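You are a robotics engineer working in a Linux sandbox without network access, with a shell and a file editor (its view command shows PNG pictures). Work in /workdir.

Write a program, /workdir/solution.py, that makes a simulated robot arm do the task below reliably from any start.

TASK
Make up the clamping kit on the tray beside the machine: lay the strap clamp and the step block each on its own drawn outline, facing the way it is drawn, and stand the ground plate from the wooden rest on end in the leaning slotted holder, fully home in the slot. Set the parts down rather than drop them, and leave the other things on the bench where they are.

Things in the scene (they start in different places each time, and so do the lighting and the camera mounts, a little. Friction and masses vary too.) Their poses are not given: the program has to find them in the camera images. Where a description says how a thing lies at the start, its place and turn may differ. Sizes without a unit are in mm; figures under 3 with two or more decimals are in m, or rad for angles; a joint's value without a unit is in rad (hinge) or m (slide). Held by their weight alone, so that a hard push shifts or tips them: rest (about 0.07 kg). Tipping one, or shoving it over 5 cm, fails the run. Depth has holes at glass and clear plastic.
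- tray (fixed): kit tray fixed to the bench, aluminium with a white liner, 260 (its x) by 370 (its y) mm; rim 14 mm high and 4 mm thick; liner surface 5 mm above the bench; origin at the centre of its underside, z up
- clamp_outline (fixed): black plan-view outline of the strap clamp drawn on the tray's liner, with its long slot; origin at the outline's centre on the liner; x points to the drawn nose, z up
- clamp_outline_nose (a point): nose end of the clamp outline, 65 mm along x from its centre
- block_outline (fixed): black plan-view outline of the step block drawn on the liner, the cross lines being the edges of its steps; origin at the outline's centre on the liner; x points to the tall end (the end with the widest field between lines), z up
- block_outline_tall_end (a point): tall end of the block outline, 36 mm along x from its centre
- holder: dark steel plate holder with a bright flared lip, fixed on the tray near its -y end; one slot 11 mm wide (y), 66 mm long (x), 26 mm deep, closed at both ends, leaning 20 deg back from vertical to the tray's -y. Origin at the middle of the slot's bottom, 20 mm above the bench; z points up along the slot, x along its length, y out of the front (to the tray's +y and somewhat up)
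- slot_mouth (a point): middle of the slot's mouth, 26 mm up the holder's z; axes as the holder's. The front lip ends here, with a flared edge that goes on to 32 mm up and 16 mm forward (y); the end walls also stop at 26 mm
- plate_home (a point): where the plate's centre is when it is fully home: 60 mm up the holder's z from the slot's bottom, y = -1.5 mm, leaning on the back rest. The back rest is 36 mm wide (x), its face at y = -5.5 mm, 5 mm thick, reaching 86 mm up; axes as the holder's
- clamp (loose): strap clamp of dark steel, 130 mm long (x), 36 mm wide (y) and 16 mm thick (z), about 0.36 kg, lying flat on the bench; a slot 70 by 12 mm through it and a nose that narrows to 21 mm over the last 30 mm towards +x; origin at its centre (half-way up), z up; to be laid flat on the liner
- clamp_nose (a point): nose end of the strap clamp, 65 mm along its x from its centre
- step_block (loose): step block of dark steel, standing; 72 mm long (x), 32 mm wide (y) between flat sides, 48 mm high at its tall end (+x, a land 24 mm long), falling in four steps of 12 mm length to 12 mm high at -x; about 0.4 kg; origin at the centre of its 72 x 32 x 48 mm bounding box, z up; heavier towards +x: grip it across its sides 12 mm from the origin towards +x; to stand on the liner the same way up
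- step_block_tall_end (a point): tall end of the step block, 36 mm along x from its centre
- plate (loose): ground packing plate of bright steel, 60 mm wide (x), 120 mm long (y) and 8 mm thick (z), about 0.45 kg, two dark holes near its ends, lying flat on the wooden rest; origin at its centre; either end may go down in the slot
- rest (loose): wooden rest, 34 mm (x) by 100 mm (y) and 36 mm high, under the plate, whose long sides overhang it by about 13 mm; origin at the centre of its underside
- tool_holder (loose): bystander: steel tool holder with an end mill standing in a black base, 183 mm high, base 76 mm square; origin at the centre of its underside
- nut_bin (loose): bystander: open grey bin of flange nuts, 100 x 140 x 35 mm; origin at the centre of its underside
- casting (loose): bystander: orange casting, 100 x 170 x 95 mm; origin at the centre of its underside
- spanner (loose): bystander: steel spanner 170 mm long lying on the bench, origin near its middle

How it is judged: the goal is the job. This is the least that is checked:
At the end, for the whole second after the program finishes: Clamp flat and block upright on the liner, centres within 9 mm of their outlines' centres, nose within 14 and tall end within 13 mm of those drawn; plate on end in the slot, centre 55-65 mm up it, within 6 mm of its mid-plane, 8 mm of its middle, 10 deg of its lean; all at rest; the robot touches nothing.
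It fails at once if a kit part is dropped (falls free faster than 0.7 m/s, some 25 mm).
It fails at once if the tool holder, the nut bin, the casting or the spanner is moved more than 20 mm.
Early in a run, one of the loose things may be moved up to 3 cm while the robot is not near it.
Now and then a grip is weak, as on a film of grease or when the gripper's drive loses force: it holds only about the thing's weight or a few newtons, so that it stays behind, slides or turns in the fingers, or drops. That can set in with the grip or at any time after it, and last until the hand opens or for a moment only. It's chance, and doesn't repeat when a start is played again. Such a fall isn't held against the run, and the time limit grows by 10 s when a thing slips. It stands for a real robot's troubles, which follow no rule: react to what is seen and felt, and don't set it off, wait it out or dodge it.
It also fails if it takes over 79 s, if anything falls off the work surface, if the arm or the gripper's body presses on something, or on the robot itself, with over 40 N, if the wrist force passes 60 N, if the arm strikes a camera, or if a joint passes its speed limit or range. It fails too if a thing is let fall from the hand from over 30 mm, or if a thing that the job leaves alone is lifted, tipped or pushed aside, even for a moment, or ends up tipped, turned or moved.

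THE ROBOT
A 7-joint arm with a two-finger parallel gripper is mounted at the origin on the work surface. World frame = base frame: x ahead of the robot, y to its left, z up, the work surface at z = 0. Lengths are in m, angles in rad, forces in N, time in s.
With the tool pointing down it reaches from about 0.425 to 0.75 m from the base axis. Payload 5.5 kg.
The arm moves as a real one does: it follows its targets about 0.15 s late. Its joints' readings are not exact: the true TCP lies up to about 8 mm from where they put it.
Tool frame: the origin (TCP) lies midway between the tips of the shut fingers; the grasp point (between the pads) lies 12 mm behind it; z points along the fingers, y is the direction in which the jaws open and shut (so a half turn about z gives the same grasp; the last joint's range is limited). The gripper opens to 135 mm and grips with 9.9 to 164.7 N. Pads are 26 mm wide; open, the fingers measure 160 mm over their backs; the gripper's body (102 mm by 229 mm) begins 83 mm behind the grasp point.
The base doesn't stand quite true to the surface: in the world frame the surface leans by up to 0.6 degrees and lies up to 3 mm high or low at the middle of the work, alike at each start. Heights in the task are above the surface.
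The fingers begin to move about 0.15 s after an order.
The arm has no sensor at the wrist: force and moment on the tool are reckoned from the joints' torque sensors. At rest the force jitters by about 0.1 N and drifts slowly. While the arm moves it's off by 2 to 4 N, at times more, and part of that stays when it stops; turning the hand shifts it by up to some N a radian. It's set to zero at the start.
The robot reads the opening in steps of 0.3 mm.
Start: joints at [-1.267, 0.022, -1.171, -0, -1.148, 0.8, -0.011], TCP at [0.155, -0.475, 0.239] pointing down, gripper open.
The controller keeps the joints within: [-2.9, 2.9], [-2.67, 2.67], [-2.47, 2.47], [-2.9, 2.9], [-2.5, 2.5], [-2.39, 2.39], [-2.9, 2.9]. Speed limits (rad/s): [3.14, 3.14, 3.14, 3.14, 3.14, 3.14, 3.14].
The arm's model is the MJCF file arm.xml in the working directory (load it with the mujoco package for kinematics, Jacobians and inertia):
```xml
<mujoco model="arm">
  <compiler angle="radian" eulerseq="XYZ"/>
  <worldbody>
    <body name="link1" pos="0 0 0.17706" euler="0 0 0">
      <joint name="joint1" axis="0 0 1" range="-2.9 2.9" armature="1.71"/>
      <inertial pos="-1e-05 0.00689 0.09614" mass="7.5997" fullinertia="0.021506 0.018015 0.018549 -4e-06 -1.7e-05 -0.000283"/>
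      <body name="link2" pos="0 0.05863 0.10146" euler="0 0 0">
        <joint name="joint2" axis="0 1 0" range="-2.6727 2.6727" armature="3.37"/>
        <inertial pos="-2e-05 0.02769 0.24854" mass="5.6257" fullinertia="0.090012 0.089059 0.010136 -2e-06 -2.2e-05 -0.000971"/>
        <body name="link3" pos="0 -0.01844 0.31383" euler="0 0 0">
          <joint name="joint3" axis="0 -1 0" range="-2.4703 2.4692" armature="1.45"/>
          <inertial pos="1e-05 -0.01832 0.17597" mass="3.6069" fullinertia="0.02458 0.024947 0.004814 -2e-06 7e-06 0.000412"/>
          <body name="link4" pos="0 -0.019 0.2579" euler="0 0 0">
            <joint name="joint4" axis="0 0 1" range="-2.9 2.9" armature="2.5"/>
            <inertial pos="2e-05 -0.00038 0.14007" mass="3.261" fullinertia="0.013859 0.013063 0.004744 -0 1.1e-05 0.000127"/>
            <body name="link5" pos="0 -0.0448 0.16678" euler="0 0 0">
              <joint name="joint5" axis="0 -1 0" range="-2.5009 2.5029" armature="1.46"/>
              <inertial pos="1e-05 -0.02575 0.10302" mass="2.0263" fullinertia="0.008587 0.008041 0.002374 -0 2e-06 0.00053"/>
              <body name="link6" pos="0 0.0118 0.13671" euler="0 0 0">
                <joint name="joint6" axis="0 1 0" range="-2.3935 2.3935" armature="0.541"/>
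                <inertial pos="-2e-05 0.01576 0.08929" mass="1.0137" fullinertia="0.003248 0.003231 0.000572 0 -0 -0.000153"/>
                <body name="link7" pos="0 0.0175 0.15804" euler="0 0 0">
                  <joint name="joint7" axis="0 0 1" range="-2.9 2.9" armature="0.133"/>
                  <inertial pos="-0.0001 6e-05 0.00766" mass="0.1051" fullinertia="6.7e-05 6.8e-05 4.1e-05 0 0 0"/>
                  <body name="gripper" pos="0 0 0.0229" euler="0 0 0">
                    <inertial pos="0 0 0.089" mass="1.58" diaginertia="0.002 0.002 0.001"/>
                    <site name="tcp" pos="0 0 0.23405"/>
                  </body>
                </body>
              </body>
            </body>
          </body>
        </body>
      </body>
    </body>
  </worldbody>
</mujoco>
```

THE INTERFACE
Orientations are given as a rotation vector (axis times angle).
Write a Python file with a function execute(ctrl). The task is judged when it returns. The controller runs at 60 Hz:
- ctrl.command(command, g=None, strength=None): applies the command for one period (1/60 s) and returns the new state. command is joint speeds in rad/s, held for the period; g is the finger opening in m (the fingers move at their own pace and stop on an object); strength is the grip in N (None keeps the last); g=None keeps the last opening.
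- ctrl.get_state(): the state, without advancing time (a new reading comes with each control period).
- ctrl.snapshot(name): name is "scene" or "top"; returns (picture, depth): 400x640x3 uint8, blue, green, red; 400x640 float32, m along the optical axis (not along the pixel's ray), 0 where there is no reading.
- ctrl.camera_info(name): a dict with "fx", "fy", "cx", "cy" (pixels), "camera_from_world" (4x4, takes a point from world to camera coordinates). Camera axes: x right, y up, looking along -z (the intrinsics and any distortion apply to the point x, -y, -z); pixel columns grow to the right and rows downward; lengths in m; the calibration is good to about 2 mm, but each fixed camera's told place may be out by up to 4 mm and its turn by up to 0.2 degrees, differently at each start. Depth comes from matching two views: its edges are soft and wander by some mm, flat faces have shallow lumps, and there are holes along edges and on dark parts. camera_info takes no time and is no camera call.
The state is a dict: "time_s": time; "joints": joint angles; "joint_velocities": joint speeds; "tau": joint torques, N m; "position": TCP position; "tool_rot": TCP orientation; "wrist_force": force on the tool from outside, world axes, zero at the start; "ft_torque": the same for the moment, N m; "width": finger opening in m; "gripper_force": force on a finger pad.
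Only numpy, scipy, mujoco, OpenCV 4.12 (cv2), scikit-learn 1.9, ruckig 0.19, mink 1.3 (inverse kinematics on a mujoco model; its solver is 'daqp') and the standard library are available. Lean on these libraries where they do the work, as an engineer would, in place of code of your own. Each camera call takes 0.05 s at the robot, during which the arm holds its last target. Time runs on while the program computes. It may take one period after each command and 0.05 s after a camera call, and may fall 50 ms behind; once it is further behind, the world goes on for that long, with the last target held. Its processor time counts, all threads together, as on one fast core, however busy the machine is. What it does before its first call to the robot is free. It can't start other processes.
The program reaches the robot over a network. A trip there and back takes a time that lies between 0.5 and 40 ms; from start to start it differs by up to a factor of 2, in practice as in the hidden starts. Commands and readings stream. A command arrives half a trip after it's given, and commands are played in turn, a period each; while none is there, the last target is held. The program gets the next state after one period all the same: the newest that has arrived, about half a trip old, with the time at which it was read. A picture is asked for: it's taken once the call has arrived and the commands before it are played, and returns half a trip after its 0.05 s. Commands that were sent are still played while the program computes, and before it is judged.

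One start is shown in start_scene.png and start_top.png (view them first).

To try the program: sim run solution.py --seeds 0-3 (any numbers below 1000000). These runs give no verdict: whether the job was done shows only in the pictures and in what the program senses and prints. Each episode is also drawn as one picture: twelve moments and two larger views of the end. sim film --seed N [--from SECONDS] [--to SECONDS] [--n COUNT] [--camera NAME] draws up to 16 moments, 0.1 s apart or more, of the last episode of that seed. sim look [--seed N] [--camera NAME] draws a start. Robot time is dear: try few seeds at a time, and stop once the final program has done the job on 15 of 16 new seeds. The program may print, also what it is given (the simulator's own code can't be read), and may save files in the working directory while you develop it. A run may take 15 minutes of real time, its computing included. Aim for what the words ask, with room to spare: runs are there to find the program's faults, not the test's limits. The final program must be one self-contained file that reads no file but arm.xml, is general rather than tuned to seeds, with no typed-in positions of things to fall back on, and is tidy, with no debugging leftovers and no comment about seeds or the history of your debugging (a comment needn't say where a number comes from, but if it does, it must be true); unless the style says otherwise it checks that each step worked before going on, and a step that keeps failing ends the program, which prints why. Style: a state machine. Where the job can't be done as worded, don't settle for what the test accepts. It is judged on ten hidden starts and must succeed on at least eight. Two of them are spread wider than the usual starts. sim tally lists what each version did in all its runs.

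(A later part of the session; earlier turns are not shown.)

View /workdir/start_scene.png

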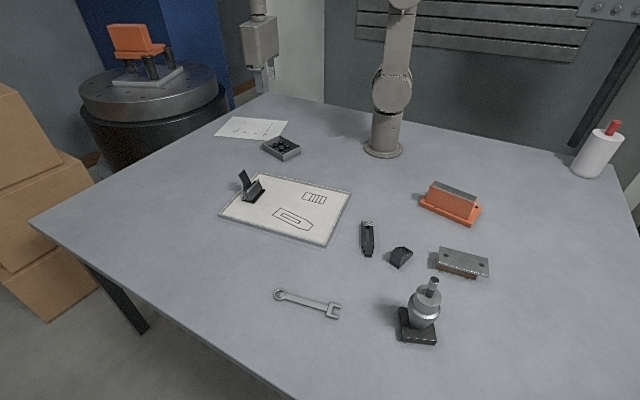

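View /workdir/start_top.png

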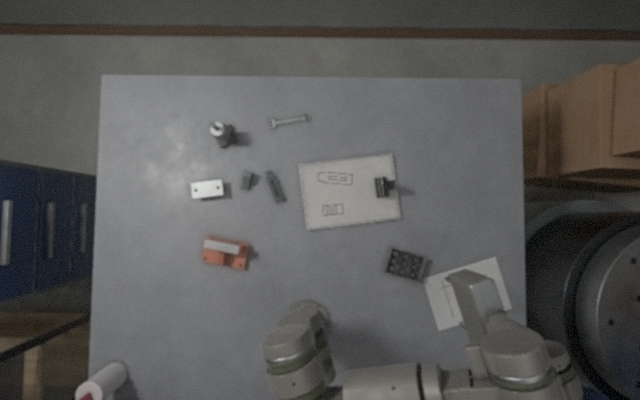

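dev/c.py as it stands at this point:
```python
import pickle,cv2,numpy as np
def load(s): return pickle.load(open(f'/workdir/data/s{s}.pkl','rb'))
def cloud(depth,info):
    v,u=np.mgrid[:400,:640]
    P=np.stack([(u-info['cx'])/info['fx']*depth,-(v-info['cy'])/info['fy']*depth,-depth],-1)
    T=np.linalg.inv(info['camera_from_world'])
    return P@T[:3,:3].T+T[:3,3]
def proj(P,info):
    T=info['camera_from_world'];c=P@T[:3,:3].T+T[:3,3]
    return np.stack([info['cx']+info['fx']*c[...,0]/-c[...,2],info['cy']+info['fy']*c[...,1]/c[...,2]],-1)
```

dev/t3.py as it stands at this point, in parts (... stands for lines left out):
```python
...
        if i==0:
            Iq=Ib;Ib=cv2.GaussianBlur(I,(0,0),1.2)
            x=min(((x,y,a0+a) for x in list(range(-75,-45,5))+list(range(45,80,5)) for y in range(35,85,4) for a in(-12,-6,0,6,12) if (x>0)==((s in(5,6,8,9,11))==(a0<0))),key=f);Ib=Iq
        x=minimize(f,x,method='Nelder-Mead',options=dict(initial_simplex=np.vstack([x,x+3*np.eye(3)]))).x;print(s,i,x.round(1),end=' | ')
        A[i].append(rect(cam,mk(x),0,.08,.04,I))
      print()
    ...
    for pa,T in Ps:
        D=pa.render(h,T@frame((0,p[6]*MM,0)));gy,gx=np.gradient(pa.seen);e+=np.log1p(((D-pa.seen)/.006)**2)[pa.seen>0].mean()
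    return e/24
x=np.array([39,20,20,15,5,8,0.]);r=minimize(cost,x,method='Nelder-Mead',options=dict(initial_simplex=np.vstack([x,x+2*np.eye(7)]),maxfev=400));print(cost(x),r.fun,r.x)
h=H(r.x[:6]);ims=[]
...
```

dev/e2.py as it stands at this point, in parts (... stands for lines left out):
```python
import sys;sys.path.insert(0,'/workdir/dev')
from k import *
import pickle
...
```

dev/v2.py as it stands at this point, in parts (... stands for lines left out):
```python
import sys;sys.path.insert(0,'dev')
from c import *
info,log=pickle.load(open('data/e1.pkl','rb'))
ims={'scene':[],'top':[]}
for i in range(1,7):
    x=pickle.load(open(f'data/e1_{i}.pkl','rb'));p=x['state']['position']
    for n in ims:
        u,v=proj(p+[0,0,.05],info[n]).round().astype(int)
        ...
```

```bash
cd /workdir; cat > solution.py <<'E'
"""Make up the clamping kit: strap clamp and step block onto their outlines, plate into its holder.

Poses are 4x4 matrices in the bench frame: the frame the cameras see, levelled so that the bench is
z = 0. Things are found by fitting rendered models to the depth pictures. The gripper's body is
fitted in the same way before each grasp and each placement, which cancels the errors of both the
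cameras and the joint readings. The last millimetres of a placement are done by touch.
"""
import itertools
import os
from dataclasses import dataclass

import cv2
import mink
import mujoco
import numpy as np
from numpy.linalg import inv, norm
from scipy import ndimage
from scipy.interpolate import CubicSpline
from scipy.optimize import minimize
from scipy.spatial import ConvexHull
from scipy.spatial.transform import Rotation

cv2.setNumThreads(1)

MM = 1e-3
DEG = np.pi / 180
DT = 1 / 60
X, Y, UP = np.eye(3)

LINER = 5 * MM            # height of the tray's liner
LEAN = 20 * DEG           # of the holder's slot
PAD = 12 * MM             # from the TCP back to the grasp point
CEILING = 0.21            # whatever stands higher than this is the robot
GRIP = 90.0               # N
LIFT = 25 * MM            # parts are carried this low wherever the way is free
HOVER = 0.10              # the hand waits this far from a part, so the scene camera sees under it
ROOM = 15 * MM            # clearance aimed for
LEAST_ROOM = 3 * MM       # clearance insisted on
MAX_SETBACKS = 4          # per part
HURRY = 58.0              # s; from then on a part that is on its outline is no longer touched up


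class Setback(Exception):
    """A step did not work, but may be tried again."""


class Failure(Exception):
    """The job cannot go on."""


# ---------------------------------------------------------------------------------------- geometry

def frame(position=(0, 0, 0), rotvec=(0, 0, 0)):
    pose = np.eye(4)
    pose[:3, :3] = cv2.Rodrigues(np.array(rotvec, float))[0]
    pose[:3, 3] = position
    return pose


def turn(axis, angle):
    return frame(rotvec=axis * angle)


def apply(pose, points):
    return points @ pose[:3, :3].T + pose[:3, 3]


def angle_between(a, b):
    return np.arccos(np.clip(a @ b / (norm(a) * norm(b)), -1, 1))


def ease(u, start=0.0, stop=1.0):
    s = np.clip((u - start) / (stop - start), 0, 1)
    return s * s * (3 - 2 * s)


class Solid:
    """A convex body, given by its corners in mm."""

    def __init__(self, corners):
        self.corners = np.array(corners, float) * MM
        self.planes = np.unique(ConvexHull(self.corners).equations.round(7), axis=0)


def box(x, y, z):
    return Solid(list(itertools.product(x, y, z)))


def prism(polygon, z):
    return Solid([(x, y, h) for x, y in polygon for h in z])


def corners_of(solids):
    return np.vstack([solid.corners for solid in solids])


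def box_distance(points, solids):
    """Signed distance of each point from the bounding box of the solids."""
    corners = corners_of(solids)
    low, high = corners.min(0), corners.max(0)
    d = np.abs(points - (low + high) / 2) - (high - low) / 2
    return norm(np.maximum(d, 0), axis=-1) + np.minimum(d.max(-1), 0)


def rounded_rectangle(half_x, half_y, radius):
    return [(sx * (half_x - radius + radius * np.cos(a)), sy * (half_y - radius + radius * np.sin(a)))
            for sx in (1, -1) for sy in (1, -1) for a in np.linspace(0, np.pi / 2, 4)]


CLAMP = [box((-65, -45), (-18, 18), (-8, 8)), box((-45, 25), (6, 18), (-8, 8)),
         box((-45, 25), (-18, -6), (-8, 8)),
         prism([(25, 18), (35, 18), (65, 10.5), (65, -10.5), (35, -18), (25, -18)], (-8, 8))]
BLOCK = [box((-36 + 12 * i, 36), (-16, 16), (-24, -12 + 9 * i)) for i in range(5)]
PLATE = [box((-30, 30), (-60, 60), (-4, 4))]
REST = [box((-17, 17), (-50, 50), (-40, -4))]                 # in the frame of the plate lying on it
TRAY = ([box((-130, 130), (-185, 185), (0, 5))]
        + [box((s * 126, s * 130), (-185, 185), (0, 14)) for s in (1, -1)]
        + [box((-130, 130), (s * 181, s * 185), (0, 14)) for s in (1, -1)])
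SLOT_ON_FOOT = frame((0, 0, 20 * MM), X * LEAN)               # the slot's frame over the holder's foot
HOLDER = [box((-38, 38), (-25, 20), (0, 11))] + [
    Solid(apply(SLOT_ON_FOOT, solid.corners) / MM) for solid in (
        box((-18, 18), (-10.5, -5.5), (0, 86)),
        box((-38, 38), (-10.5, -5.5), (-6, 26)), box((-38, 38), (5.5, 10.5), (-6, 26)),
        box((33, 38), (-6, 6), (-6, 26)), box((-38, -33), (-6, 6), (-6, 26)),
        Solid([(x, y, z) for x in (-38, 38) for y, z in ((5.5, 26), (16, 32), (17.5, 29.5), (7, 23.5))]))]

# The gripper in the tool frame: as the cameras see it, and the room it needs.
HAND_SEEN = [prism(rounded_rectangle(34.5, 114.5, 13), (-234, -113)),
             prism(rounded_rectangle(32, 32, 31), (-300, -234))]
HAND_BULK = [box((-38, 38), (-115, 115), (-236, -95)), box((-68, 0), (-35, 35), (-150, -95)),
             box((-55, 55), (-55, 55), (-420, -234))]


def fingers(opening):
    half = opening / MM / 2
    return [box((-13, 13), (s * half, s * (half + 12.5)), (-95, 0)) for s in (1, -1)]


# The drawings on the liner, in mm; they run 3 mm outside the parts.
CLAMP_DRAWING = [[(-68, 21), (36, 21), (68, 13.5), (68, -13.5), (36, -21), (-68, -21), (-68, 21)],
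                 [(-45, 6), (25, 6), (25, -6), (-45, -6), (-45, 6)]]
BLOCK_DRAWING = ([[(-39, 19), (39, 19), (39, -19), (-39, -19), (-39, 19)]]
                 + [[(x, -19), (x, 19)] for x in (-24, -12, 0, 12)])


# ------------------------------------------------------------------------------------------ vision

class Camera:
    """A fixed camera. Its pose has x right, y down and z forward."""

    def __init__(self, ctrl, name):
        info = ctrl.camera_info(name)
        self.ctrl, self.name = ctrl, name
        self.focal = np.array([info["fx"], info["fy"]])
        self.centre = np.array([info["cx"], info["cy"]])
        self.pose = inv(info["camera_from_world"]) @ np.diag([1.0, -1, -1, 1])
        self.depth_scale = 1.0
        v, u = np.mgrid[:400, :640]
        self.rays = np.dstack([(np.dstack([u, v]) - self.centre) / self.focal,
                               np.ones(u.shape)]).astype(np.float32)

    def capture(self, frames):
        pictures, depths = zip(*(self.ctrl.snapshot(self.name) for _ in range(frames)))
        readings = np.maximum(sum((depth > 0).astype(np.float32) for depth in depths), 1)
        grey = sum(cv2.cvtColor(picture, cv2.COLOR_BGR2GRAY).astype(np.float32) for picture in pictures)
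        return View(self, sum(depths) / readings * np.float32(self.depth_scale), grey)

    def project(self, points):
        local = apply(inv(self.pose), points)
        return local[..., :2] / local[..., 2:] * self.focal + self.centre

    def pixels(self, points):
        """Row and column indices of the points."""
        uv = np.clip(self.project(points).round().astype(int), 0, (639, 399))
        return uv[:, 1], uv[:, 0]

    def silhouette(self, solids, pose, grow):
        mask = np.zeros((400, 640), np.uint8)
        for solid in solids:
            outline = cv2.convexHull(self.project(apply(pose, solid.corners)).round().astype(np.int32))
            cv2.fillConvexPoly(mask, outline, 1)
        return dilate(mask, grow)

    def level(self, view):
        """Turn the camera and scale its depth so that the bench is z = 0; returns the turn."""
        points = view.cloud()[::3, ::3].reshape(-1, 3)
        points = points[on_work_area(points) & (np.abs(points[:, 2]) < 0.03)]
        middle = points.mean(0) * (1, 1, 0)
        terms = np.c_[(points - middle)[:, :2], np.ones(len(points))]
        flat = np.ones(len(points), bool)
        for tolerance in np.array([8, 4, 3, 3, 3]) * MM:
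            plane = np.linalg.lstsq(terms[flat], points[flat, 2], rcond=None)[0]
            flat = np.abs(terms @ plane - points[:, 2]) < tolerance
        correction = frame(middle, (-plane[1], plane[0], 0)) @ frame(-middle)
        self.pose = correction @ self.pose
        self.depth_scale = self.pose[2, 3] / (self.pose[2, 3] - plane[2])
        view.depth *= np.float32(self.depth_scale)
        return correction


@dataclass
class View:
    camera: Camera
    depth: np.ndarray
    grey: np.ndarray

    def cloud(self):
        return cv2.transform(self.camera.rays * self.depth[..., None], self.camera.pose[:3])

    def without_robot(self, solids, hand):
        """This view with no readings on the arm, nor on the given solids of the hand."""
        arm = dilate((self.cloud()[..., 2] > CEILING) & (self.depth > 0), 5)
        return View(self.camera, self.depth * ~(arm | self.camera.silhouette(solids, hand, 3)), self.grey)


def dilate(mask, pixels):
    return cv2.dilate(mask.astype(np.uint8), np.ones((2 * pixels + 1,) * 2, np.uint8)) > 0


def on_work_area(points):
    reach = np.hypot(points[..., 0], points[..., 1])
    return (reach > 0.2) & (reach < 0.95) & (points[..., 0] > 0.15) & (np.abs(points[..., 1]) < 0.62)


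class Patch:
    """The piece of a view around some points, and a renderer that imitates the depth sensor."""

    def __init__(self, view, points, scenery):
        self.camera = camera = view.camera
        uv = camera.project(points)
        low = np.clip(uv.min(0) - 7, 0, (636, 396)).astype(int)
        high = np.clip(uv.max(0) + 7, low + 4, (640, 400)).astype(int)
        self.seen = view.depth[low[1]:high[1], low[0]:high[0]]
        self.valid = self.seen > 0
        fine = 2 if self.seen.size < 6000 else 1
        u, v = np.meshgrid(*[((np.arange(fine * a, fine * b) + 0.5) / fine - 0.5 - c) / f
                             for a, b, c, f in zip(low, high, camera.centre, camera.focal)])
        self.shape = u.shape
        self.rays = np.array([u.ravel(), v.ravel(), np.ones(u.size)], np.float32)
        self.background = np.maximum(camera.pose[2, :3] @ self.rays / -camera.pose[2, 3], 0.4).astype(np.float32)
        for solids, pose in scenery:
            self.background = self.inverse_depth(solids, pose)

    def inverse_depth(self, solids, pose):
        nearest = self.background
        camera_in_body = inv(pose) @ self.camera.pose
        for solid in solids:
            planes = solid.planes @ camera_in_body
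            facing = planes[:, 3] > 0
            slopes = (planes[:, :3] / -planes[:, 3:]).astype(np.float32)
            enter, leave = (slopes[facing] @ self.rays).min(0), (slopes[~facing] @ self.rays).max(0)
            nearest = np.maximum(nearest, enter * (enter > leave))
        return nearest

    def render(self, solids, pose):
        depth = 1 / self.inverse_depth(solids, pose).reshape(self.shape)
        depth = cv2.resize(depth, self.seen.shape[::-1], interpolation=cv2.INTER_AREA)
        return cv2.GaussianBlur(depth, (0, 0), 0.9)

    @staticmethod
    def noise(depth):
        """Scatter of the readings: larger at edges, which wander by about half a pixel."""
        rows, columns = np.gradient(depth)
        return np.sqrt((2.5 * MM) ** 2 + 0.25 * (rows ** 2 + columns ** 2))

    def misfit(self, depth):
        return np.log1p(((self.seen - depth) / (6 * MM))[self.valid] ** 2).sum()


# How far a fit may stray from its first guess: (x, y, z, and turns about them); 0 holds an axis.
SLIDING = (0.03, 0.03, 0, 0, 0, 0.5)
SHIFTING = (0.03, 0.03, 0, 0, 0, 0)
TUMBLING = (0.03, 0.03, 0.03, 0.5, 0.5, 0.5)
IN_THE_JAWS = (8 * MM, 1.5 * MM, 8 * MM, 0, 15 * DEG, 0)
HAND_ERROR = (0.01, 0.01, 0.01, 0, 0, 0)


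def fit(solids, guess, views, spread, scenery=(), axes=None):
    """Pose at which the solids best explain the views; `spread` is along `axes` (default: bench's)."""
    axes = frame(guess[:3, 3]) if axes is None else axes
    corners = corners_of(solids)
    patches = [Patch(view, apply(guess, corners), scenery) for view in views]
    patches = [patch for patch in patches if patch.valid.sum() > 30]
    free = np.flatnonzero(spread)
    sizes = np.repeat([1.5 * MM, 2 * MM / norm(corners, axis=1).max()], 3)[free]
    steps = np.eye(6)[free] * sizes[:, None]
    prior = 20 * np.diag((sizes / np.array(spread)[free]) ** 2)   # some 20 pixels share each error

    def pose_at(amounts):
        return axes @ frame(*np.split(amounts @ steps, 2)) @ inv(axes) @ guess

    amounts = np.zeros(len(free))
    for width in (6, 4, 2.5, 2.5, 2.5, 2.5, 2.5, 2.5, 2.5, 2.5):
        curvature, slope = prior, -prior @ amounts
        for patch in patches:
            depth = patch.render(solids, pose_at(amounts))
            noise = patch.noise(depth)
            residual = ((patch.seen - depth) / noise).ravel()
            weight = patch.valid.ravel() / (1 + (residual / width) ** 2)
            jacobian = np.array([((patch.render(solids, pose_at(amounts + step))
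                                   - patch.render(solids, pose_at(amounts - step))) / (2 * noise)).ravel()
                                 for step in np.eye(len(free))])
            curvature = curvature + (jacobian * weight) @ jacobian.T
            slope = slope + (jacobian * weight) @ residual
        change = np.linalg.solve(curvature, slope)
        amounts += change
        if width < 3 and np.abs(change).max() < 0.1:
            break
    return pose_at(amounts)


def best_guesses(solids, guesses, views, scenery, count=1):
    """The guesses that leave least of the views unexplained."""
    points = np.vstack([apply(guess, corners_of(solids)) for guess in guesses])
    patches = [Patch(view, points, scenery) for view in views]
    return sorted(guesses, key=lambda guess: sum(patch.misfit(patch.render(solids, guess))
                                                 for patch in patches))[:count]


def agreement(solids, pose, views, scenery):
    """Share of the solids' unhidden pixels that read as they should (0 if hardly any are in sight)."""
    good = total = 0
    for view in views:
        patch = Patch(view, apply(pose, corners_of(solids)), scenery)
        depth, empty = patch.render(solids, pose), patch.render([], pose)
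        error = np.abs(patch.seen - depth)
        on_it = patch.valid & (empty - depth > 5 * MM) & (patch.seen > depth - 0.04)
        good += (on_it & (error < 2.5 * patch.noise(depth)) & (error < np.abs(patch.seen - empty))).sum()
        total += on_it.sum()
    return good / total if total > 30 else 0.0


class HeightMap:
    """Plan view of the bench; rows run along x and columns along y."""
    CELL = 4 * MM
    CORNER = np.array([0.12, -0.64])
    SHAPE = (210, 320)

    def __init__(self, view):
        points = view.cloud()[view.depth > 0]
        points = points[on_work_area(points) & (points[:, 2] > -0.02)]
        cells = np.ravel_multi_index(self.cells(points), self.SHAPE)
        total, count = (cv2.GaussianBlur(np.bincount(cells, weights, np.prod(self.SHAPE))
                                         .reshape(self.SHAPE).astype(np.float32), (0, 0), 0.6)
                        for weights in (points[:, 2], None))
        self.height = total / np.maximum(count, 0.02)

    def cells(self, points):
        cells = ((points[:, :2] - self.CORNER) / self.CELL).round().astype(int)
        return tuple(np.clip(cells, 0, np.array(self.SHAPE) - 1).T)

    def template(self, solids, pose):
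        """Height map of the solids, with the origin in the middle."""
        half = int(norm(apply(pose, corners_of(solids))[:, :2], axis=1).max() / self.CELL) + 4
        ticks = (np.arange(4 * half + 2) / 2 - 0.25 - half) * self.CELL
        x, y = np.meshgrid(ticks, ticks, indexing="ij")
        height = np.zeros(x.size)
        for solid in solids:
            planes = solid.planes @ inv(pose)
            rise = np.where(np.abs(planes[:, 2]) < 1e-6, 1e-6, planes[:, 2])
            z = -(planes[:, [0, 1, 3]] @ [x.ravel(), y.ravel(), np.ones(x.size)]) / rise[:, None]
            top, bottom = z[rise > 0].min(0), z[rise < 0].max(0)
            height = np.maximum(height, top * (top > bottom))
        return cv2.resize(height.reshape(x.shape).astype(np.float32), (2 * half + 1,) * 2,
                          interpolation=cv2.INTER_AREA)

    def search(self, solids, pose, angles, cap=CEILING):
        """Slide and turn the posed solids to where they match best, heights being capped at `cap`."""
        shape = self.template(solids, pose)
        half = len(shape) // 2
        window = dilate(shape > 0, 2).astype(np.float32)
        shape = np.minimum(cv2.GaussianBlur(shape, (0, 0), 1), cap)
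        height = np.pad(np.minimum(self.height, cap), half)
        matches = []
        for angle in angles:
            spin = cv2.getRotationMatrix2D((half, half), float(angle), 1)
            turned, mask = (cv2.warpAffine(image, spin, image.shape) for image in (shape, window))
            cost = (cv2.matchTemplate(height * height, mask, cv2.TM_CCORR)
                    - 2 * cv2.matchTemplate(height, turned * mask, cv2.TM_CCORR)) / (turned ** 2 * mask).sum()
            cell = np.unravel_index(cost.argmin(), cost.shape)
            matches.append((cost[cell], angle, cell))
        _, angle, cell = min(matches)
        return frame((*(self.CORNER + np.array(cell) * self.CELL), 0), UP * angle * DEG) @ pose


def find_drawings(drawings, views, tray):
    """Poses of line drawings on the liner. List the larger drawing first."""
    pitch, half = 2 * MM, 40
    x, y = np.meshgrid(np.arange(-0.16, 0.16, pitch), np.arange(-0.21, 0.21, pitch), indexing="ij")
    liner = apply(tray, np.dstack([x, y, np.full(x.shape, LINER)]))
    inks, plan = [], 0
    for view in views:
        paper = cv2.morphologyEx(view.grey, cv2.MORPH_CLOSE, np.ones((5, 5), np.uint8))
        raised = dilate(cv2.medianBlur(view.cloud()[..., 2], 3) > LINER + 10 * MM, 3)
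        inks.append(cv2.GaussianBlur((1 - view.grey / np.maximum(paper, 1)) * ~raised, (0, 0), 0.6))
        plan = plan + cv2.remap(inks[-1], view.camera.project(liner).astype(np.float32), None, cv2.INTER_LINEAR)
    plan[(np.abs(x) > 0.116) | (np.abs(y) > 0.171)] = 0

    def pose_of(place):
        return tray @ frame((place[0] * MM, place[1] * MM, LINER), UP * place[2] * DEG)

    poses = []
    for drawing in drawings:
        dots = np.vstack([np.linspace((*a, 0), (*b, 0), int(norm(np.subtract(a, b))) + 1)
                          for line in drawing for a, b in zip(line, line[1:])]) * MM

        def ink_under(place):
            points = apply(pose_of(place), dots)
            return sum(ndimage.map_coordinates(ink, view.camera.project(points).T[::-1], order=1).mean()
                       for view, ink in zip(views, inks))

        matches = []
        for angle in range(0, 360, 4):
            pattern = np.zeros((2 * half + 1,) * 2, np.float32)
            pattern[tuple((apply(turn(UP, angle * DEG), dots)[:, :2] / pitch + half).round().astype(int).T)] = 1
            pattern = cv2.GaussianBlur(pattern, (0, 0), 1) - cv2.GaussianBlur(pattern, (0, 0), 3)
            score = cv2.matchTemplate(plan, pattern, cv2.TM_CCORR)
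            i, j = np.add(np.unravel_index(score.argmax(), score.shape), half)
            matches.append((score.max(), x[i, j] / MM, y[i, j] / MM, angle))
        starts = [np.add(max(matches)[1:], (0, 0, flip)) for flip in (0, 180)]
        best = min((minimize(lambda place: -ink_under(place), start, method="Nelder-Mead",
                             options={"initial_simplex": np.vstack([start, start + 2 * np.eye(3)]),
                                      "xatol": 0.1})
                    for start in starts), key=lambda result: result.fun)
        if -best.fun < 0.08:
            raise Setback("an outline cannot be made out on the liner")
        poses.append(pose_of(best.x))
        plan[(np.abs(apply(inv(poses[-1]), liner))[..., :2] < dots.max(0)[:2] + 5 * MM).all(-1)] = 0
    return poses


class Obstacles:
    """Points on whatever stands on the bench, kept up to date from the views."""

    def __init__(self, tray, top_camera):
        self.tray, self.top_camera = tray, top_camera
        rim = corners_of(TRAY).max(0) * np.array([(1, 1, 1), (1, -1, 1), (-1, -1, 1), (-1, 1, 1), (1, 1, 1)])
        self.rim = apply(tray, np.vstack([np.linspace(a, b, 50) for a, b in zip(rim, rim[1:])]))
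        self.points = np.empty((0, 3))

    def floor(self, points):
        return LINER * (np.abs(apply(inv(self.tray), points))[..., :2] < corners_of(TRAY).max(0)[:2]).all(-1)

    def update(self, views):
        old, fresh = self.points, []
        for view in views:
            reading = view.depth[view.camera.pixels(old)]
            old = old[reading < apply(inv(view.camera.pose), old)[:, 2] - 0.015]    # still out of sight
            depth = cv2.medianBlur(view.depth, 3)
            sound = depth > 0
            if view.camera is not self.top_camera:       # seen aslant, soft edges trail off behind things
                sound &= cv2.morphologyEx(depth, cv2.MORPH_GRADIENT, np.ones((3, 3), np.uint8)) < 0.022
            points = View(view.camera, depth, view.grey).cloud()
            points = points[sound & (points[..., 2] > 7 * MM)]
            fresh.append(points[on_work_area(points) & (points[:, 2] > self.floor(points) + 7 * MM)])
        points = np.vstack(fresh + [old])
        voxels = np.floor(points / (6 * MM)).astype(np.int64) @ (1 << 20, 1 << 10, 1)
        self.points = points[np.unique(voxels, return_index=True)[1]]

    def apart_from(self, solids, pose):
        """The points that do not belong to the given thing."""
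        behind = self.top_camera.silhouette(solids, pose, 3)[self.top_camera.pixels(self.points)]
        lower = self.points[:, 2] < apply(pose, corners_of(solids))[:, 2].max() + 8 * MM
        close = box_distance(apply(inv(pose), self.points), solids) < 8 * MM
        return self.points[~(behind & lower | close)]


def clearance(bodies, poses, points):
    """Least gap between the points and the bodies, each (solids, pose in the hand), at each hand pose."""
    gaps = []
    for hand in poses:
        local = apply(inv(hand), points)
        local = local[(np.abs(local[:, :2]) < 0.16).all(1)]
        gaps.append(min(box_distance(apply(inv(pose), local), solids).min(initial=0.04)
                        for solids, pose in bodies))
    return np.array(gaps)


def hand_bodies(opening):
    return [([solid], np.eye(4)) for solid in HAND_BULK + fingers(opening)]


# ------------------------------------------------------------------------------------------ motion

class Arm:
    """Moves the hand in the bench frame and keeps count of the controller's joint target."""
    POSTURE = np.array([0, 0.2, -1.4, 0, -0.9, 0.65, 0])
    JOINT_SPEED = np.array([1.5, 1.3, 1.3, 1.6, 1.6, 1.6, 2.3])
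    JOINT_ACCELERATION = np.array([5, 5, 5, 6, 6, 6, 10])
    LAG = 0.16

    def __init__(self, ctrl):
        folder = os.path.dirname(os.path.abspath(__file__))
        model = mujoco.MjModel.from_xml_path(os.path.join(folder, "arm.xml"))
        self.configuration = mink.Configuration(model)
        self.reach = mink.FrameTask("tcp", "site", position_cost=1.0, orientation_cost=0.3, lm_damping=0.02)
        self.posture = mink.PostureTask(model, cost=np.array([0, 1, 1, 1, 1, 1, 0]) * 1e-3)
        self.posture.set_target(self.POSTURE)
        self.limits = [mink.ConfigurationLimit(model, min_distance_from_limits=0.05)]
        self.ctrl = ctrl
        self.base = np.eye(4)                 # from the arm model's world to the bench frame
        self.state = ctrl.get_state()
        self.target = np.array(self.state["joints"])
        self.held_width = None

    def forward(self, joints):
        self.configuration.update(joints)
        return self.base @ self.configuration.get_transform_frame_to_world("tcp", "site").as_matrix()

    def inverse(self, pose, joints, rounds):
        """Joints for the pose, starting from the given ones, and the error that remains."""
        self.configuration.update(joints)
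        self.reach.set_target(mink.SE3.from_matrix(inv(self.base) @ pose))
        for _ in range(rounds):
            change = mink.solve_ik(self.configuration, [self.reach, self.posture], 1.0, "daqp",
                                   damping=1e-6, limits=self.limits)
            self.configuration.integrate_inplace(change * 0.3 / max(0.3, np.abs(change).max()), 1.0)
        return self.configuration.q.copy(), norm(self.reach.compute_error(self.configuration))

    def solve(self, pose):
        """Joints for the pose, or None if it is out of easy reach."""
        wrist = apply(pose, -0.4 * UP)
        seed = self.POSTURE.copy()
        seed[0] = np.arctan2(wrist[1], wrist[0])
        roll = seed[0] + np.pi / 2 - np.arctan2(pose[1, 1], pose[0, 1])
        seed[6] = np.clip((roll + np.pi) % (2 * np.pi) - np.pi, -2.7, 2.7)
        joints, error = self.inverse(pose, seed, 20)
        return joints if error < 0.5 * MM and abs(joints[6]) < 2.75 else None

    @property
    def aim(self):
        return self.forward(self.target)

    @property
    def pose(self):
        return self.forward(self.state["joints"])

    @property
    def force(self):
        return np.array(self.state["wrist_force"])

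    @property
    def time(self):
        return self.state["time_s"]

    def step(self, joints, **gripper):
        speeds = np.clip((joints - self.target) / DT, -2.6, 2.6)
        self.state = self.ctrl.command(speeds, **gripper)
        self.target = self.target + speeds * DT

    def wait(self, seconds):
        for _ in range(round(seconds / DT)):
            self.step(self.target)

    def settle(self):
        for _ in range(45):
            self.step(self.target)
            if np.abs(self.state["joint_velocities"]).max() < 0.012:
                break

    def halt(self):
        """Take the target, which runs ahead, back to where the arm is."""
        joints = np.array(self.state["joints"])
        for _ in range(8):
            self.step(joints)

    def check_hold(self):
        if self.held_width is not None and self.state["width"] < self.held_width - 4 * MM:
            self.held_width = None
            self.halt()
            raise Setback("it slipped out of the fingers")

    def set_opening(self, opening):
        self.held_width = None
        self.step(self.target, g=opening)

    def open(self, opening):
        self.set_opening(opening)
        for _ in range(70):
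            self.step(self.target)
            if self.state["width"] > opening - 3 * MM:
                return
        raise Setback("the fingers do not open")

    def close(self, width):
        self.step(self.target, g=0.0, strength=GRIP)
        for _ in range(70):
            self.step(self.target)
            if self.state["gripper_force"] > 0.7 * GRIP or self.state["width"] < width - 6 * MM:
                break
        self.wait(0.1)
        if abs(self.state["width"] - width) > 4 * MM:
            raise Setback(f"the fingers closed to {self.state['width'] / MM:.0f} mm, not on the part")
        if self.state["gripper_force"] < 0.4 * GRIP:
            raise Setback("the grip is weak")
        self.held_width = width

    def joint_path(self, poses):
        """Joints along the poses, from the present target on, or None if one is out of reach."""
        path = [self.target]
        for pose in poses[1:]:
            joints, error = self.inverse(pose, path[-1], 4)
            if error > 1 * MM:
                return None
            path.append(joints)
        return np.array(path)

    def follow(self, poses, speed, guard=22.0):
        """Run through poses, evenly spaced in time, as fast as the limits allow; stop at a knock."""
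        path = self.joint_path(poses)
        if path is None:
            raise Setback("the way leads out of reach")
        u = np.linspace(0, 1, len(poses))
        spline = CubicSpline(u, path, bc_type="clamped")
        travel = CubicSpline(u, [pose[:3, 3] for pose in poses], bc_type="clamped")
        duration = max(0.2, np.abs(spline(u, 1) / self.JOINT_SPEED).max(),
                       np.sqrt(np.abs(spline(u, 2) / self.JOINT_ACCELERATION).max()),
                       norm(travel(u, 1), axis=1).max() / speed,
                       np.sqrt(norm(travel(u, 2), axis=1).max() / (5 * speed)))
        free = self.force
        for joints in spline(np.linspace(0, 1, int(duration / DT) + 2)[1:]):
            self.step(joints)
            self.check_hold()
            if norm(self.force - free) > guard:
                self.halt()
                raise Setback("the hand ran into something")
            free += 0.03 * (self.force - free)

    def move(self, goal, speed, guard=22.0):
        """Short straight move."""
        start = self.aim
        rotation = Rotation.from_matrix(goal[:3, :3] @ start[:3, :3].T).as_rotvec()
        self.follow([frame(start[:3, 3] + s * (goal - start)[:3, 3], s * rotation) @ frame(-start[:3, 3]) @ start
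                     for s in ease(np.linspace(0, 1, 11))], speed, guard)

    def creep(self, direction, distance, speed, threshold=5.0, give=0.0):
        """Feel along a direction; returns the force met, or None. `give` (m/s per N) yields sideways."""
        pose, joints = self.aim, self.target
        expected, free = joints.copy(), self.force
        start = pose[:3, 3].copy()
        for _ in range(int((distance / speed + 0.8) / DT)):
            load = self.force - free
            if -load @ direction > threshold or norm(load) > 25:
                self.halt()
                return load
            if (self.pose[:3, 3] - start) @ direction > distance:
                break
            if norm(load) < 2.5:
                free += 0.05 * load
            sideways = load - (load @ direction) * direction
            pose[:3, 3] += (speed * direction + give * (sideways - np.clip(sideways, -3, 3))) * DT
            joints = self.inverse(pose, joints, 1)[0]
            expected += (joints - expected) * DT / self.LAG
            # The joints stick when they start or reverse: push harder on any that falls behind.
            self.step(joints + 1.2 * np.clip(expected - self.state["joints"], -0.004, 0.004))
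            self.check_hold()
        self.halt()
        return None

    def travel(self, goal, bodies, points, speed, pivot=(0, 0, 0), turns=((0, 1), (0.4, 1), (0, 0.6))):
        """Go to the goal along the lowest free arch. `pivot` is the point of the hand that follows it."""
        start, end = self.aim, self.solve(goal)
        if end is None:
            raise Setback("the place is out of reach")
        swing = (end - self.target) @ (1, 0, 0, 0, 0, 0, -1)     # the way round that joint 7 allows
        tilt = Rotation.from_matrix((turn(UP, -swing) @ goal @ inv(start))[:3, :3]).as_rotvec()
        pivot = np.array(pivot, float)
        a, b = apply(start, pivot), apply(goal, pivot)
        aside = np.cross(UP, b - a) / max(norm(b - a), 0.05)

        def arch(rise, bow, turning):
            delay = 0.12 if rise > 0.03 else 0.0
            poses = []
            for u in np.linspace(0, 1, 33):
                s, t = ease(u, delay, 1 - delay), ease((u - delay) / (1 - 2 * delay), *turning)
                position = a + s * (b - a) + 4 * s * (1 - s) * bow * aside
                position[2] += rise * ease(u, 0, 0.35) * ease(1 - u, 0, 0.35)
                poses.append(frame(position, UP * t * swing) @ frame(rotvec=t * tilt)
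                             @ frame(-a) @ start)
            return poses

        wanted = np.minimum(ROOM, np.interp(np.arange(33), (3, 10, 22, 29), np.insert(
            clearance(bodies, (start, goal), points) - 3 * MM, 1, (ROOM, ROOM))))
        shapes = sorted(itertools.product((0, 0.012, 0.03, 0.06, 0.1, 0.16, 0.21), (0, 0.07, -0.07), turns),
                        key=lambda shape: shape[0] + 0.4 * abs(shape[1]) + 0.01 * turns.index(shape[2]))
        best, least = None, ROOM - LEAST_ROOM
        for shape in shapes:
            poses = arch(*shape)
            shortfall = 0.0
            for i in (16, 8, 24, 12, 20, 4, 28, *range(2, 32, 4), *range(5, 28, 2)):
                shortfall = max(shortfall, wanted[i] - clearance(bodies, [poses[i]], points)[0])
                if shortfall >= least:
                    break
            if shortfall < least and self.joint_path(poses) is not None:
                best, least = poses, shortfall - 1 * MM
                if least <= 0:
                    break
        if best is None:
            raise Setback("there is no free way")
        self.follow(best, speed)


# ----------------------------------------------------------------------------------------- the job

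@dataclass(eq=False)
class Part:
    name: str
    solids: list
    grips: list               # (jaw axis, grasp point in mm), in the part's frame
    pose: np.ndarray = None
    goal: np.ndarray = None
    stand: tuple = ()         # solids it lies on, which are fitted along with it
    level: bool = True        # known to lie square on a level surface
    placed: bool = False
    setbacks: int = 0

    @property
    def size(self):
        return np.ptp(corners_of(self.solids), axis=0)


@dataclass
class Grasp:
    hand: np.ndarray          # the hand's pose at the part
    hover: np.ndarray
    width: float
    opening: float
    goal: np.ndarray          # where the part is to go, the way round that suits this grasp


PLATE_IN_SLOT = frame((0, 0, 60 * MM), X * -np.pi / 2)        # the plate's +y end is the lower one
PLATE_FOOT = 60 * MM * Y


class Job:
    """The state machine. Each state is a method that returns the next; a Setback leads to `recover`."""

    def __init__(self, ctrl):
        self.arm = Arm(ctrl)
        self.cameras = [Camera(ctrl, "top"), Camera(ctrl, "scene")]
        self.clamp = Part("clamp", CLAMP, [(Y, (0, 0, 0))])
        self.block = Part("step block", BLOCK, [(Y, (10, 0, 14)), (Y, (10, 0, -2)), (X, (0, 0, -3))])
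        self.plate = Part("plate", PLATE, [(X, (0, y, 0)) for y in (0, -15, 15, -30, 30)], stand=tuple(REST))
        self.parts = [self.plate, self.clamp, self.block]
        self.part = self.grasp = self.in_hand = None
        self.views = self.slot = self.scenery = self.obstacles = self.ground = self.parking = None

    def run(self):
        state = self.survey
        try:
            while state is not None:
                try:
                    state = state()
                except Setback as setback:
                    state = self.after_setback(setback)
            print(f"Kit made up and checked after {self.arm.time:.1f} s.")
        except Failure as failure:
            self.arm.wait(0.2)
            print(f"Stopped after {self.arm.time:.1f} s: {failure}.")

    def after_setback(self, setback):
        if self.part is None:
            raise Failure(str(setback))
        print(f"{self.arm.time:.1f} s, {self.part.name}: {setback}")
        self.part.setbacks += 1
        if self.part.setbacks > MAX_SETBACKS:
            raise Failure(f"the {self.part.name} keeps failing: {setback}")
        return self.recover

    # -- states

    def survey(self):
        """Calibrate on the bench, and find the tray, the holder, the outlines and the parts."""
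        views = [camera.capture(4) for camera in self.cameras]
        self.arm.base = np.mean([camera.level(view) for camera, view in zip(self.cameras, views)], axis=0)
        self.parking = self.arm.aim
        views = [view.without_robot(HAND_BULK + fingers(0.135), self.parking) for view in views]
        self.ground = HeightMap(views[0])

        tray = self.ground.search(TRAY, np.eye(4), range(0, 180, 5), cap=8 * MM)
        trays = [fit(TRAY, tray, [view], SLIDING) for view in views]
        for camera, seen in zip(self.cameras, trays):         # make the cameras agree on the tray
            camera.pose = frame(np.mean(trays, axis=0)[:3, 3] - seen[:3, 3]) @ camera.pose
        self.ground = HeightMap(views[0])
        tray = fit(TRAY, trays[0], views, SLIDING)

        holder = self.ground.search(HOLDER, turn(UP, np.arctan2(tray[1, 0], tray[0, 0])), (0, 180))
        if holder[:3, 0] @ tray[:3, 0] < 0:
            tray = tray @ turn(UP, np.pi)
        holder = fit(HOLDER, holder, views, SHIFTING, [(TRAY, tray)])
        if agreement(HOLDER, holder, views, [(TRAY, tray)]) < 0.6:
            raise Failure("the tray with the holder cannot be found")
        self.scenery = [(TRAY, tray), (HOLDER, holder)]
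        self.slot = holder @ SLOT_ON_FOOT
        self.plate.goal = self.slot @ PLATE_IN_SLOT
        for part, outline in zip((self.clamp, self.block),
                                 find_drawings((CLAMP_DRAWING, BLOCK_DRAWING), views, tray)):
            part.goal = outline @ frame(UP * part.size[2] / 2)

        for part in self.parts:
            solids = [*part.solids, *part.stand]
            guess = self.ground.search(solids, frame(-UP * corners_of(solids)[:, 2].min()), range(0, 360, 12))
            part.pose = best_guesses(solids, [fit(solids, guess @ turn(UP, flip), views, SLIDING, self.scenery)
                                              for flip in (0, np.pi)], views, self.scenery)[0]
            if agreement(solids, part.pose, views, self.scenery) < 0.6:
                raise Failure(f"the {part.name} cannot be found")
        self.obstacles = Obstacles(tray, self.cameras[0])
        self.obstacles.update(views)
        self.views = views
        return self.choose

    def choose(self):
        """Take the plate first, then the part nearer the tray; put off one that is hemmed in."""
        waiting = [part for part in self.parts if not part.placed]
        if not waiting:
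            return self.final_check
        waiting.sort(key=lambda part: (part is not self.plate, norm((part.goal - part.pose)[:3, 3])))
        for room in (ROOM / 2, LEAST_ROOM):
            for self.part in waiting:
                self.grasp = self.plan_grasp(room)
                if self.grasp is not None:
                    return self.approach
        raise Setback("there is no room to grasp it")

    def approach(self):
        """Hover over the part and look again, since things may have been moved."""
        arm, part = self.arm, self.part
        for _ in range(3):
            arm.set_opening(self.grasp.opening)
            arm.travel(self.grasp.hover, hand_bodies(max(self.grasp.opening, arm.state["width"])),
                       self.obstacles.points, speed=0.6)
            self.look()
            pose = self.refit(part, part.pose)
            if pose is None:
                raise Setback("it is no longer where it was")
            if self.mismatch(part, pose, part.pose) > 5 * MM:
                part.pose = pose
            self.grasp = self.plan_grasp(LEAST_ROOM)
            if self.grasp is None:
                raise Setback("there is no room to grasp it")
            change = inv(arm.aim) @ self.grasp.hover
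            if norm(change[:3, 3]) < 0.02 and Rotation.from_matrix(change[:3, :3]).magnitude() < 8 * DEG:
                return self.pick_up
        raise Setback("it does not stay put")

    def pick_up(self):
        arm, part, grasp = self.arm, self.part, self.grasp
        arm.set_opening(grasp.opening)
        start = arm.aim
        rotation = Rotation.from_matrix(grasp.hover[:3, :3] @ start[:3, :3].T).as_rotvec()
        arm.follow([frame(start[:3, 3] + ease(u, 0, 0.45) * (grasp.hover - start)[:3, 3]
                          + ease(u) * (grasp.hand - grasp.hover)[:3, 3], ease(u, 0, 0.45) * rotation)
                    @ frame(-start[:3, 3]) @ start for u in np.linspace(0, 1, 17)], speed=0.17, guard=10.0)
        arm.settle()
        arm.close(grasp.width)
        self.in_hand = inv(grasp.hand) @ part.pose
        self.in_hand[:3, 3] -= (inv(grasp.hand) @ arm.pose)[:3, 3] * (1, 0, 1)
        self.obstacles.points = self.obstacles.apart_from(part.solids, part.pose)
        way_out = 40 * MM * self.slot[:3, 2] if self.is_in_slot(part) else LIFT * UP
        arm.move(frame(way_out) @ arm.aim, speed=0.1)
        arm.wait(0.25)
        arm.check_hold()
        return self.carry

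    def carry(self):
        """Bring the part to just short of its place, and see how it now sits in the fingers."""
        arm, part = self.arm, self.part
        bodies = hand_bodies(self.grasp.width) + [(part.solids, self.in_hand)]
        points = np.vstack([self.obstacles.points, self.obstacles.rim])
        if part is self.plate:
            self.in_hand = self.in_hand @ inv(self.grasp.goal) @ part.goal
            arm.travel(self.hand_at_slot(0, 10 * MM, 44 * MM), bodies, points, speed=0.4,
                       pivot=apply(self.in_hand, PLATE_FOOT), turns=((0.3, 1), (0, 1), (0, 0.6)))
        else:
            arm.travel(frame(18 * MM * UP) @ part.goal @ inv(self.in_hand), bodies, points, speed=0.35,
                       pivot=self.in_hand[:3, 3])
        self.look_at_held_part()
        return self.insert if part is self.plate else self.set_down

    def set_down(self):
        arm = self.arm
        arm.move(frame(11 * MM * UP) @ self.part.goal @ inv(self.in_hand), speed=0.08, guard=10.0)
        arm.wait(0.15)
        arm.creep(-UP, 19 * MM, speed=0.02, threshold=4.5)
        if (arm.pose @ self.in_hand - self.part.goal)[2, 3] > 7 * MM:
            raise Setback("something is in the way on the outline")
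        return self.release

    def insert(self):
        """Feel for the back rest, then slide down it; if the plate catches on an end wall, try beside."""
        arm = self.arm
        _, front, up = self.slot[:3, :3].T
        arm.move(self.hand_at_slot(0, 4 * MM, 40 * MM), speed=0.06, guard=10.0)
        arm.wait(0.15)
        if arm.creep(-front, 11 * MM, speed=0.012, threshold=4.0) is None:
            raise Setback("the back rest cannot be felt")
        y = self.plate_foot()[1] + 1.2 * MM
        x, z, side = 0.0, 38 * MM, 0
        for shift in np.array([4, -4, 8, -8, 0]) * MM:
            arm.move(self.hand_at_slot(x, y, z), speed=0.06, guard=15.0)
            arm.wait(0.15)
            moment = np.array(arm.state["ft_torque"])
            load = arm.creep(-up, z + 5 * MM, speed=0.025, threshold=6.0, give=0.6 * MM)
            z = self.plate_foot()[2]
            if z < 8 * MM:
                self.look_at_held_part()
                if self.plate_foot()[2] > 15 * MM:
                    raise Setback("it slid in the fingers instead of entering the slot")
                return self.release
            side = side or self.side_to_try(load, moment)
            x, z = side * shift, max(z, 26 * MM) + 6 * MM
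            arm.move(frame(up * (z - self.plate_foot()[2])) @ arm.aim, speed=0.06, guard=30.0)
        raise Setback("it does not enter the slot")

    def release(self):
        arm = self.arm
        self.part.pose = arm.pose @ self.in_hand
        self.part.stand, self.part.level = (), self.part is not self.plate
        arm.open(self.grasp.width + 24 * MM)
        arm.move(arm.aim @ frame(-HOVER * UP), speed=0.25)
        return self.inspect

    def inspect(self):
        part = self.part
        self.look()
        self.check_placed(part, 4.5 * MM if self.arm.time < HURRY and part.setbacks < 2 else 7.5 * MM)
        part.placed = True
        return self.choose

    def final_check(self):
        """Nothing may have been knocked out of place since it was put there."""
        for self.part in self.parts:
            self.part.placed = False
            self.check_placed(self.part, 7.5 * MM)
            self.part.placed = True
        return None

    def recover(self):
        """Put down whatever is held, withdraw, and find the part again."""
        arm, part = self.arm, self.part
        part.placed = False
        if arm.held_width is not None:
            self.put_down()
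        if arm.pose[2, 3] < HOVER:
            arm.open(min(max(arm.state["width"], self.grasp.opening), 0.135))
            arm.move(arm.aim @ frame(-HOVER * UP), speed=0.2, guard=35.0)
        self.look()
        part.level = False
        pose = self.refit(part, part.pose)
        if pose is None:
            arm.travel(self.parking, hand_bodies(arm.state["width"]), self.obstacles.points, speed=0.7)
            self.look(frames=3, calibrate=False)
            pose = self.find_stray(part)
        if pose is None:
            raise Setback("it cannot be found")
        part.pose = pose
        return self.choose

    # -- seeing

    def look(self, frames=2, calibrate=True, held=False):
        """Take pictures; correct the arm's pose by where they show the hand; update the obstacles."""
        arm = self.arm
        arm.settle()
        views = [camera.capture(frames) for camera in self.cameras]
        arm.step(arm.target)
        hand = arm.pose
        if calibrate:
            seen = fit(HAND_SEEN, hand, views, HAND_ERROR)
            if norm((seen - hand)[:3, 3]) < 0.025 and agreement(HAND_SEEN, seen, views, ()) > 0.5:
                arm.base = frame((seen - hand)[:3, 3]) @ arm.base
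                hand = seen
        if held:
            self.views = [view.without_robot(HAND_BULK, hand) for view in views]
        else:
            self.views = [view.without_robot(HAND_BULK + fingers(arm.state["width"]), hand) for view in views]
            self.obstacles.update(self.views)

    def look_at_held_part(self):
        self.look(held=True)
        self.arm.check_hold()
        hand, solids = self.arm.pose, self.part.solids
        jaws = hand @ frame(-PAD * UP)
        scenery = self.scenery + [(fingers(self.grasp.width), hand)]
        expected = hand @ self.in_hand
        pose = fit(solids, expected, self.views, IN_THE_JAWS, scenery, jaws)
        if agreement(solids, pose, self.views, scenery) < 0.75:
            guesses = [frame(-UP * drop * MM) @ jaws @ turn(Y, angle * DEG) @ inv(jaws) @ expected
                       for drop in (0, 10, 20, 32) for angle in range(-75, 76, 15)]
            guess = best_guesses(solids, guesses, self.views, scenery)[0]
            pose = best_guesses(solids, [pose, fit(solids, guess, self.views, IN_THE_JAWS, scenery, jaws)],
                                self.views, scenery)[0]
        if self.mismatch(self.part, pose, expected) > 6 * MM:
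            print(f"{self.arm.time:.1f} s, {self.part.name}: it has shifted in the fingers")
            self.in_hand = inv(hand) @ pose

    def refit(self, part, guess):
        """The part's pose within some 3 cm of the guess, or None if it is not there."""
        solids = [*part.solids, *part.stand]
        spread = SLIDING if part.level else TUMBLING
        pose = fit(solids, guess, self.views, spread, self.scenery)
        if agreement(part.solids, pose, self.views, self.scenery) < 0.85 or self.mismatch(part, pose, guess) > 5 * MM:
            ticks = np.linspace(-0.03, 0.03, 7)
            guess = best_guesses(solids, [frame((x, y, 0)) @ guess for x in ticks for y in ticks],
                                 self.views, self.scenery)[0]
            pose = best_guesses(solids, [pose, fit(solids, guess, self.views, spread, self.scenery)],
                                self.views, self.scenery)[0]
        return pose if agreement(part.solids, pose, self.views, self.scenery) > 0.75 else None

    def find_stray(self, part):
        return None

    @staticmethod
    def mismatch(part, a, b):
        """How far apart two poses of the part are at its ends."""
        ends = np.outer((1, -1), np.where(part.size == part.size.max(), part.size / 2, 0))
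        return norm(apply(a, ends) - apply(b, ends), axis=1).max()

    def check_placed(self, part, tolerance):
        if part is self.plate:
            pose = fit(PLATE, part.goal, self.views, (1 * MM, 0, 0.02, 5 * DEG, 0, 0), self.scenery, self.slot)
            if agreement(PLATE, pose, self.views, self.scenery) < 0.7:
                raise Setback("it is not in the holder")
            part.pose = pose
            if apply(inv(self.slot) @ pose, PLATE_FOOT)[2] > 5 * MM:
                raise Setback("it is not fully home")
            return
        guess = frame((part.goal - part.pose)[2, 3] * UP) @ part.pose
        pose = self.refit(part, guess)
        if pose is None:
            raise Setback("it is not on its outline")
        part.pose = pose
        if norm((pose - part.goal)[:3, 3]) > tolerance or self.mismatch(part, pose, part.goal) > 1.5 * tolerance:
            raise Setback(f"it lies {self.mismatch(part, pose, part.goal) / MM:.0f} mm off its outline")

    # -- handling

    def is_in_slot(self, part):
        return part is self.plate and norm((part.pose - part.goal)[:3, 3]) < 0.04 and abs(part.pose[2, 1]) > 0.8

    def plate_foot(self):
        """The middle of the held plate's lower end, in the slot's frame."""
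        return apply(inv(self.slot) @ self.arm.pose @ self.in_hand, PLATE_FOOT)

    def hand_at_slot(self, x, y, z):
        """Hand pose with the plate's foot there; the plate is held a little upright, so its foot leads."""
        return self.slot @ frame((x, y, z), X * -1.5 * DEG) @ PLATE_IN_SLOT @ inv(self.in_hand)

    def side_to_try(self, load, free_moment):
        """Which way along the slot leads off the end wall that the plate has met, going by the moment."""
        arm = self.arm
        lever = apply(arm.pose @ self.in_hand, PLATE_FOOT) - apply(arm.pose, -0.234 * UP)
        moment = arm.state["ft_torque"] - free_moment - np.cross(lever, load)
        return 1 if moment @ self.slot[:3, 1] > 0 else -1

    def put_down(self):
        raise Failure("cannot put down")

    def grasp_options(self):
        """(cost, hand pose, width, goal) of each way to hold the part that also suits its place."""
        part = self.part
        goals = [part.goal]
        if part is self.plate:
            goals = [part.goal @ turn(axis, np.pi) for axis in (0 * X, X, Y, UP)]
        for rank, (axis, point) in enumerate(part.grips):
            across = part.pose[:3, :3] @ axis
            if abs(across[2]) > 0.6:
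                continue
            width = part.size @ axis
            down = across * across[2] - UP
            down /= norm(down)
            for sign, tilt in itertools.product((1, -1), np.arange(-55, 56, 5) * DEG):
                hand = frame(apply(part.pose, np.array(point) * MM))
                hand[:3, :3] = np.c_[np.cross(sign * across, down), sign * across, down]
                hand = hand @ turn(Y, tilt) @ frame(PAD * UP)
                tips = apply(hand, np.array([(x, y, 0) for x in (13 * MM, -13 * MM)
                                             for y in (width / 2, -width / 2)]))
                spare = 2 * MM if part is self.plate else 4 * MM
                hand[2, 3] += max(0, (self.obstacles.floor(tips) + spare - tips[:, 2]).max())
                for goal in goals:
                    placed = goal @ inv(part.pose) @ hand
                    if part is self.plate:
                        local = inv(self.slot) @ placed
                        lean = np.arctan2(-local[1, 2], -local[2, 2]) - LEAN      # of the hand, to the front
                        if not 10 * DEG < lean < 72 * DEG or local[2, 3] < 48 * MM:
                            continue
                        cost = 2 * abs(lean - 45 * DEG) + 0.5 * abs(tilt) + 0.3 * (placed[2, 0] < 0)
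                    else:
                        lean = angle_between(placed[:3, 2], -UP)
                        if lean > 51 * DEG or placed[2, 3] - 13 * MM * np.sin(lean) < LINER + 2 * MM:
                            continue
                        cost = lean ** 2 + tilt ** 2 + 0.5 * lean
                    yield cost + 0.25 * rank, hand, width, goal

    def plan_grasp(self, least_room):
        """The best grasp that the arm can reach at both ends and that has room, or None."""
        arm, part = self.arm, self.part
        points = self.obstacles.apart_from(part.solids, part.pose)
        points = points[norm(points - part.pose[:3, 3], axis=1) < 0.4]
        best, lowest = None, np.inf
        for cost, hand, width, goal in sorted(self.grasp_options(), key=lambda option: option[0]):
            if cost >= lowest:
                break
            way_in = [hand @ frame(-UP * s * HOVER) for s in (0, 0.3, 0.65, 1)] + [frame(LIFT * UP) @ hand]
            opening = width + 30 * MM
            room = clearance(hand_bodies(opening), way_in, points).min()
            if room < ROOM / 2:
                opening = width + 18 * MM
                room = clearance(hand_bodies(opening), way_in, points).min()
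                cost += 0.3
            cost += 2 * max(0, 1 - room / ROOM)
            if room < least_room or cost >= lowest:
                continue
            joints = [arm.solve(pose) for pose in (hand, way_in[3], goal @ inv(part.pose) @ hand)]
            if any(q is None for q in joints):
                continue
            cost += 0.15 * abs(joints[1][6] - arm.target[6]) + 0.15 * abs(joints[2][6] - joints[0][6])
            if cost < lowest:
                best, lowest = Grasp(hand, way_in[3], width, opening, goal), cost
        return best


def execute(ctrl):
    Job(ctrl).run()
E
cat > dev/off.py <<'E'
import sys;sys.path[:0]=['/workdir/dev','/workdir']
from c import load
import numpy as np,time,pickle
import solution as S
from solution import *
np.set_printoptions(precision=1,suppress=True,linewidth=200)
class Fake:
    def __init__(s,d):s.d=d;s.i=0
    def camera_info(s,n):return s.d['info'][n]
    def get_state(s):return s.d['state']
    def snapshot(s,n):s.i+=1;return s.d[n][s.i%len(s.d[n])]
yaw=lambda T:round(np.degrees(np.arctan2(T[1,0],T[0,0])),1)
if __name__=='__main__':
  for s in range(12):
    j=Job(Fake(load(s)));t=time.process_time();j.survey();t1=time.process_time()
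    tr=inv(j.scenery[0][1])
    print(s,'t %.2f'%(t1-t),len(j.obstacles.points),'holder',(tr@j.slot)[:3,3]*1e3,round(agreement(HOLDER,j.scenery[1][1],j.views,j.scenery[:1]),2),[((tr@p.goal)[:2,3]*1e3,yaw(tr@p.goal)) for p in j.parts[1:]])
    for j.part in j.parts:
        t=time.process_time();g=j.plan_grasp(LEAST_ROOM);p=j.part
        pts=j.obstacles.apart_from(p.solids,p.pose)
        print('   ',p.name,p.pose[:2,3]*1e3,yaw(p.pose),'agree %.2f'%agreement(p.solids,p.pose,j.views,j.scenery),'t %.2f'%(time.process_time()-t),g and (g.hand[:3,3]*1e3,np.degrees(angle_between(g.hand[:3,2],-UP)).round(),g.hand[1,2].round(2),round(g.opening*1e3),clearance(hand_bodies(g.opening),[g.hand,g.hover],pts)*1e3))
  info,log=pickle.load(open('data/e1.pkl','rb'));j=Job(Fake(load(0)));j.survey()
  for i in range(7):
    x=pickle.load(open(f'data/e1_{i}.pkl','rb'));f=Fake(x)
    for c in j.cameras:c.ctrl=f
    v=[c.capture(2) for c in j.cameras];h=j.arm.forward(x['state']['joints'])
    t=time.process_time();a=fit(HAND_SEEN,h,v,HAND_ERROR);t=time.process_time()-t
    b=fit(HAND_SEEN,h,v,(.01,.01,.01,.02,.02,.02));c=fit(HAND_SEEN,h,v[1:],HAND_ERROR)
    print(i,'t %.2f'%t,(a-h)[:3,3]*1e3,'%.2f'%agreement(HAND_SEEN,a,v,()),'scene',(c-h)[:3,3]*1e3,'6dof',(b-h)[:3,3]*1e3,Rotation.from_matrix((b@inv(h))[:3,:3]).as_rotvec()*1e3)
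E
OMP_NUM_THREADS=1 OPENBLAS_NUM_THREADS=1 python3 dev/off.py | sed 's/np.float64//g;s/array//g'
```

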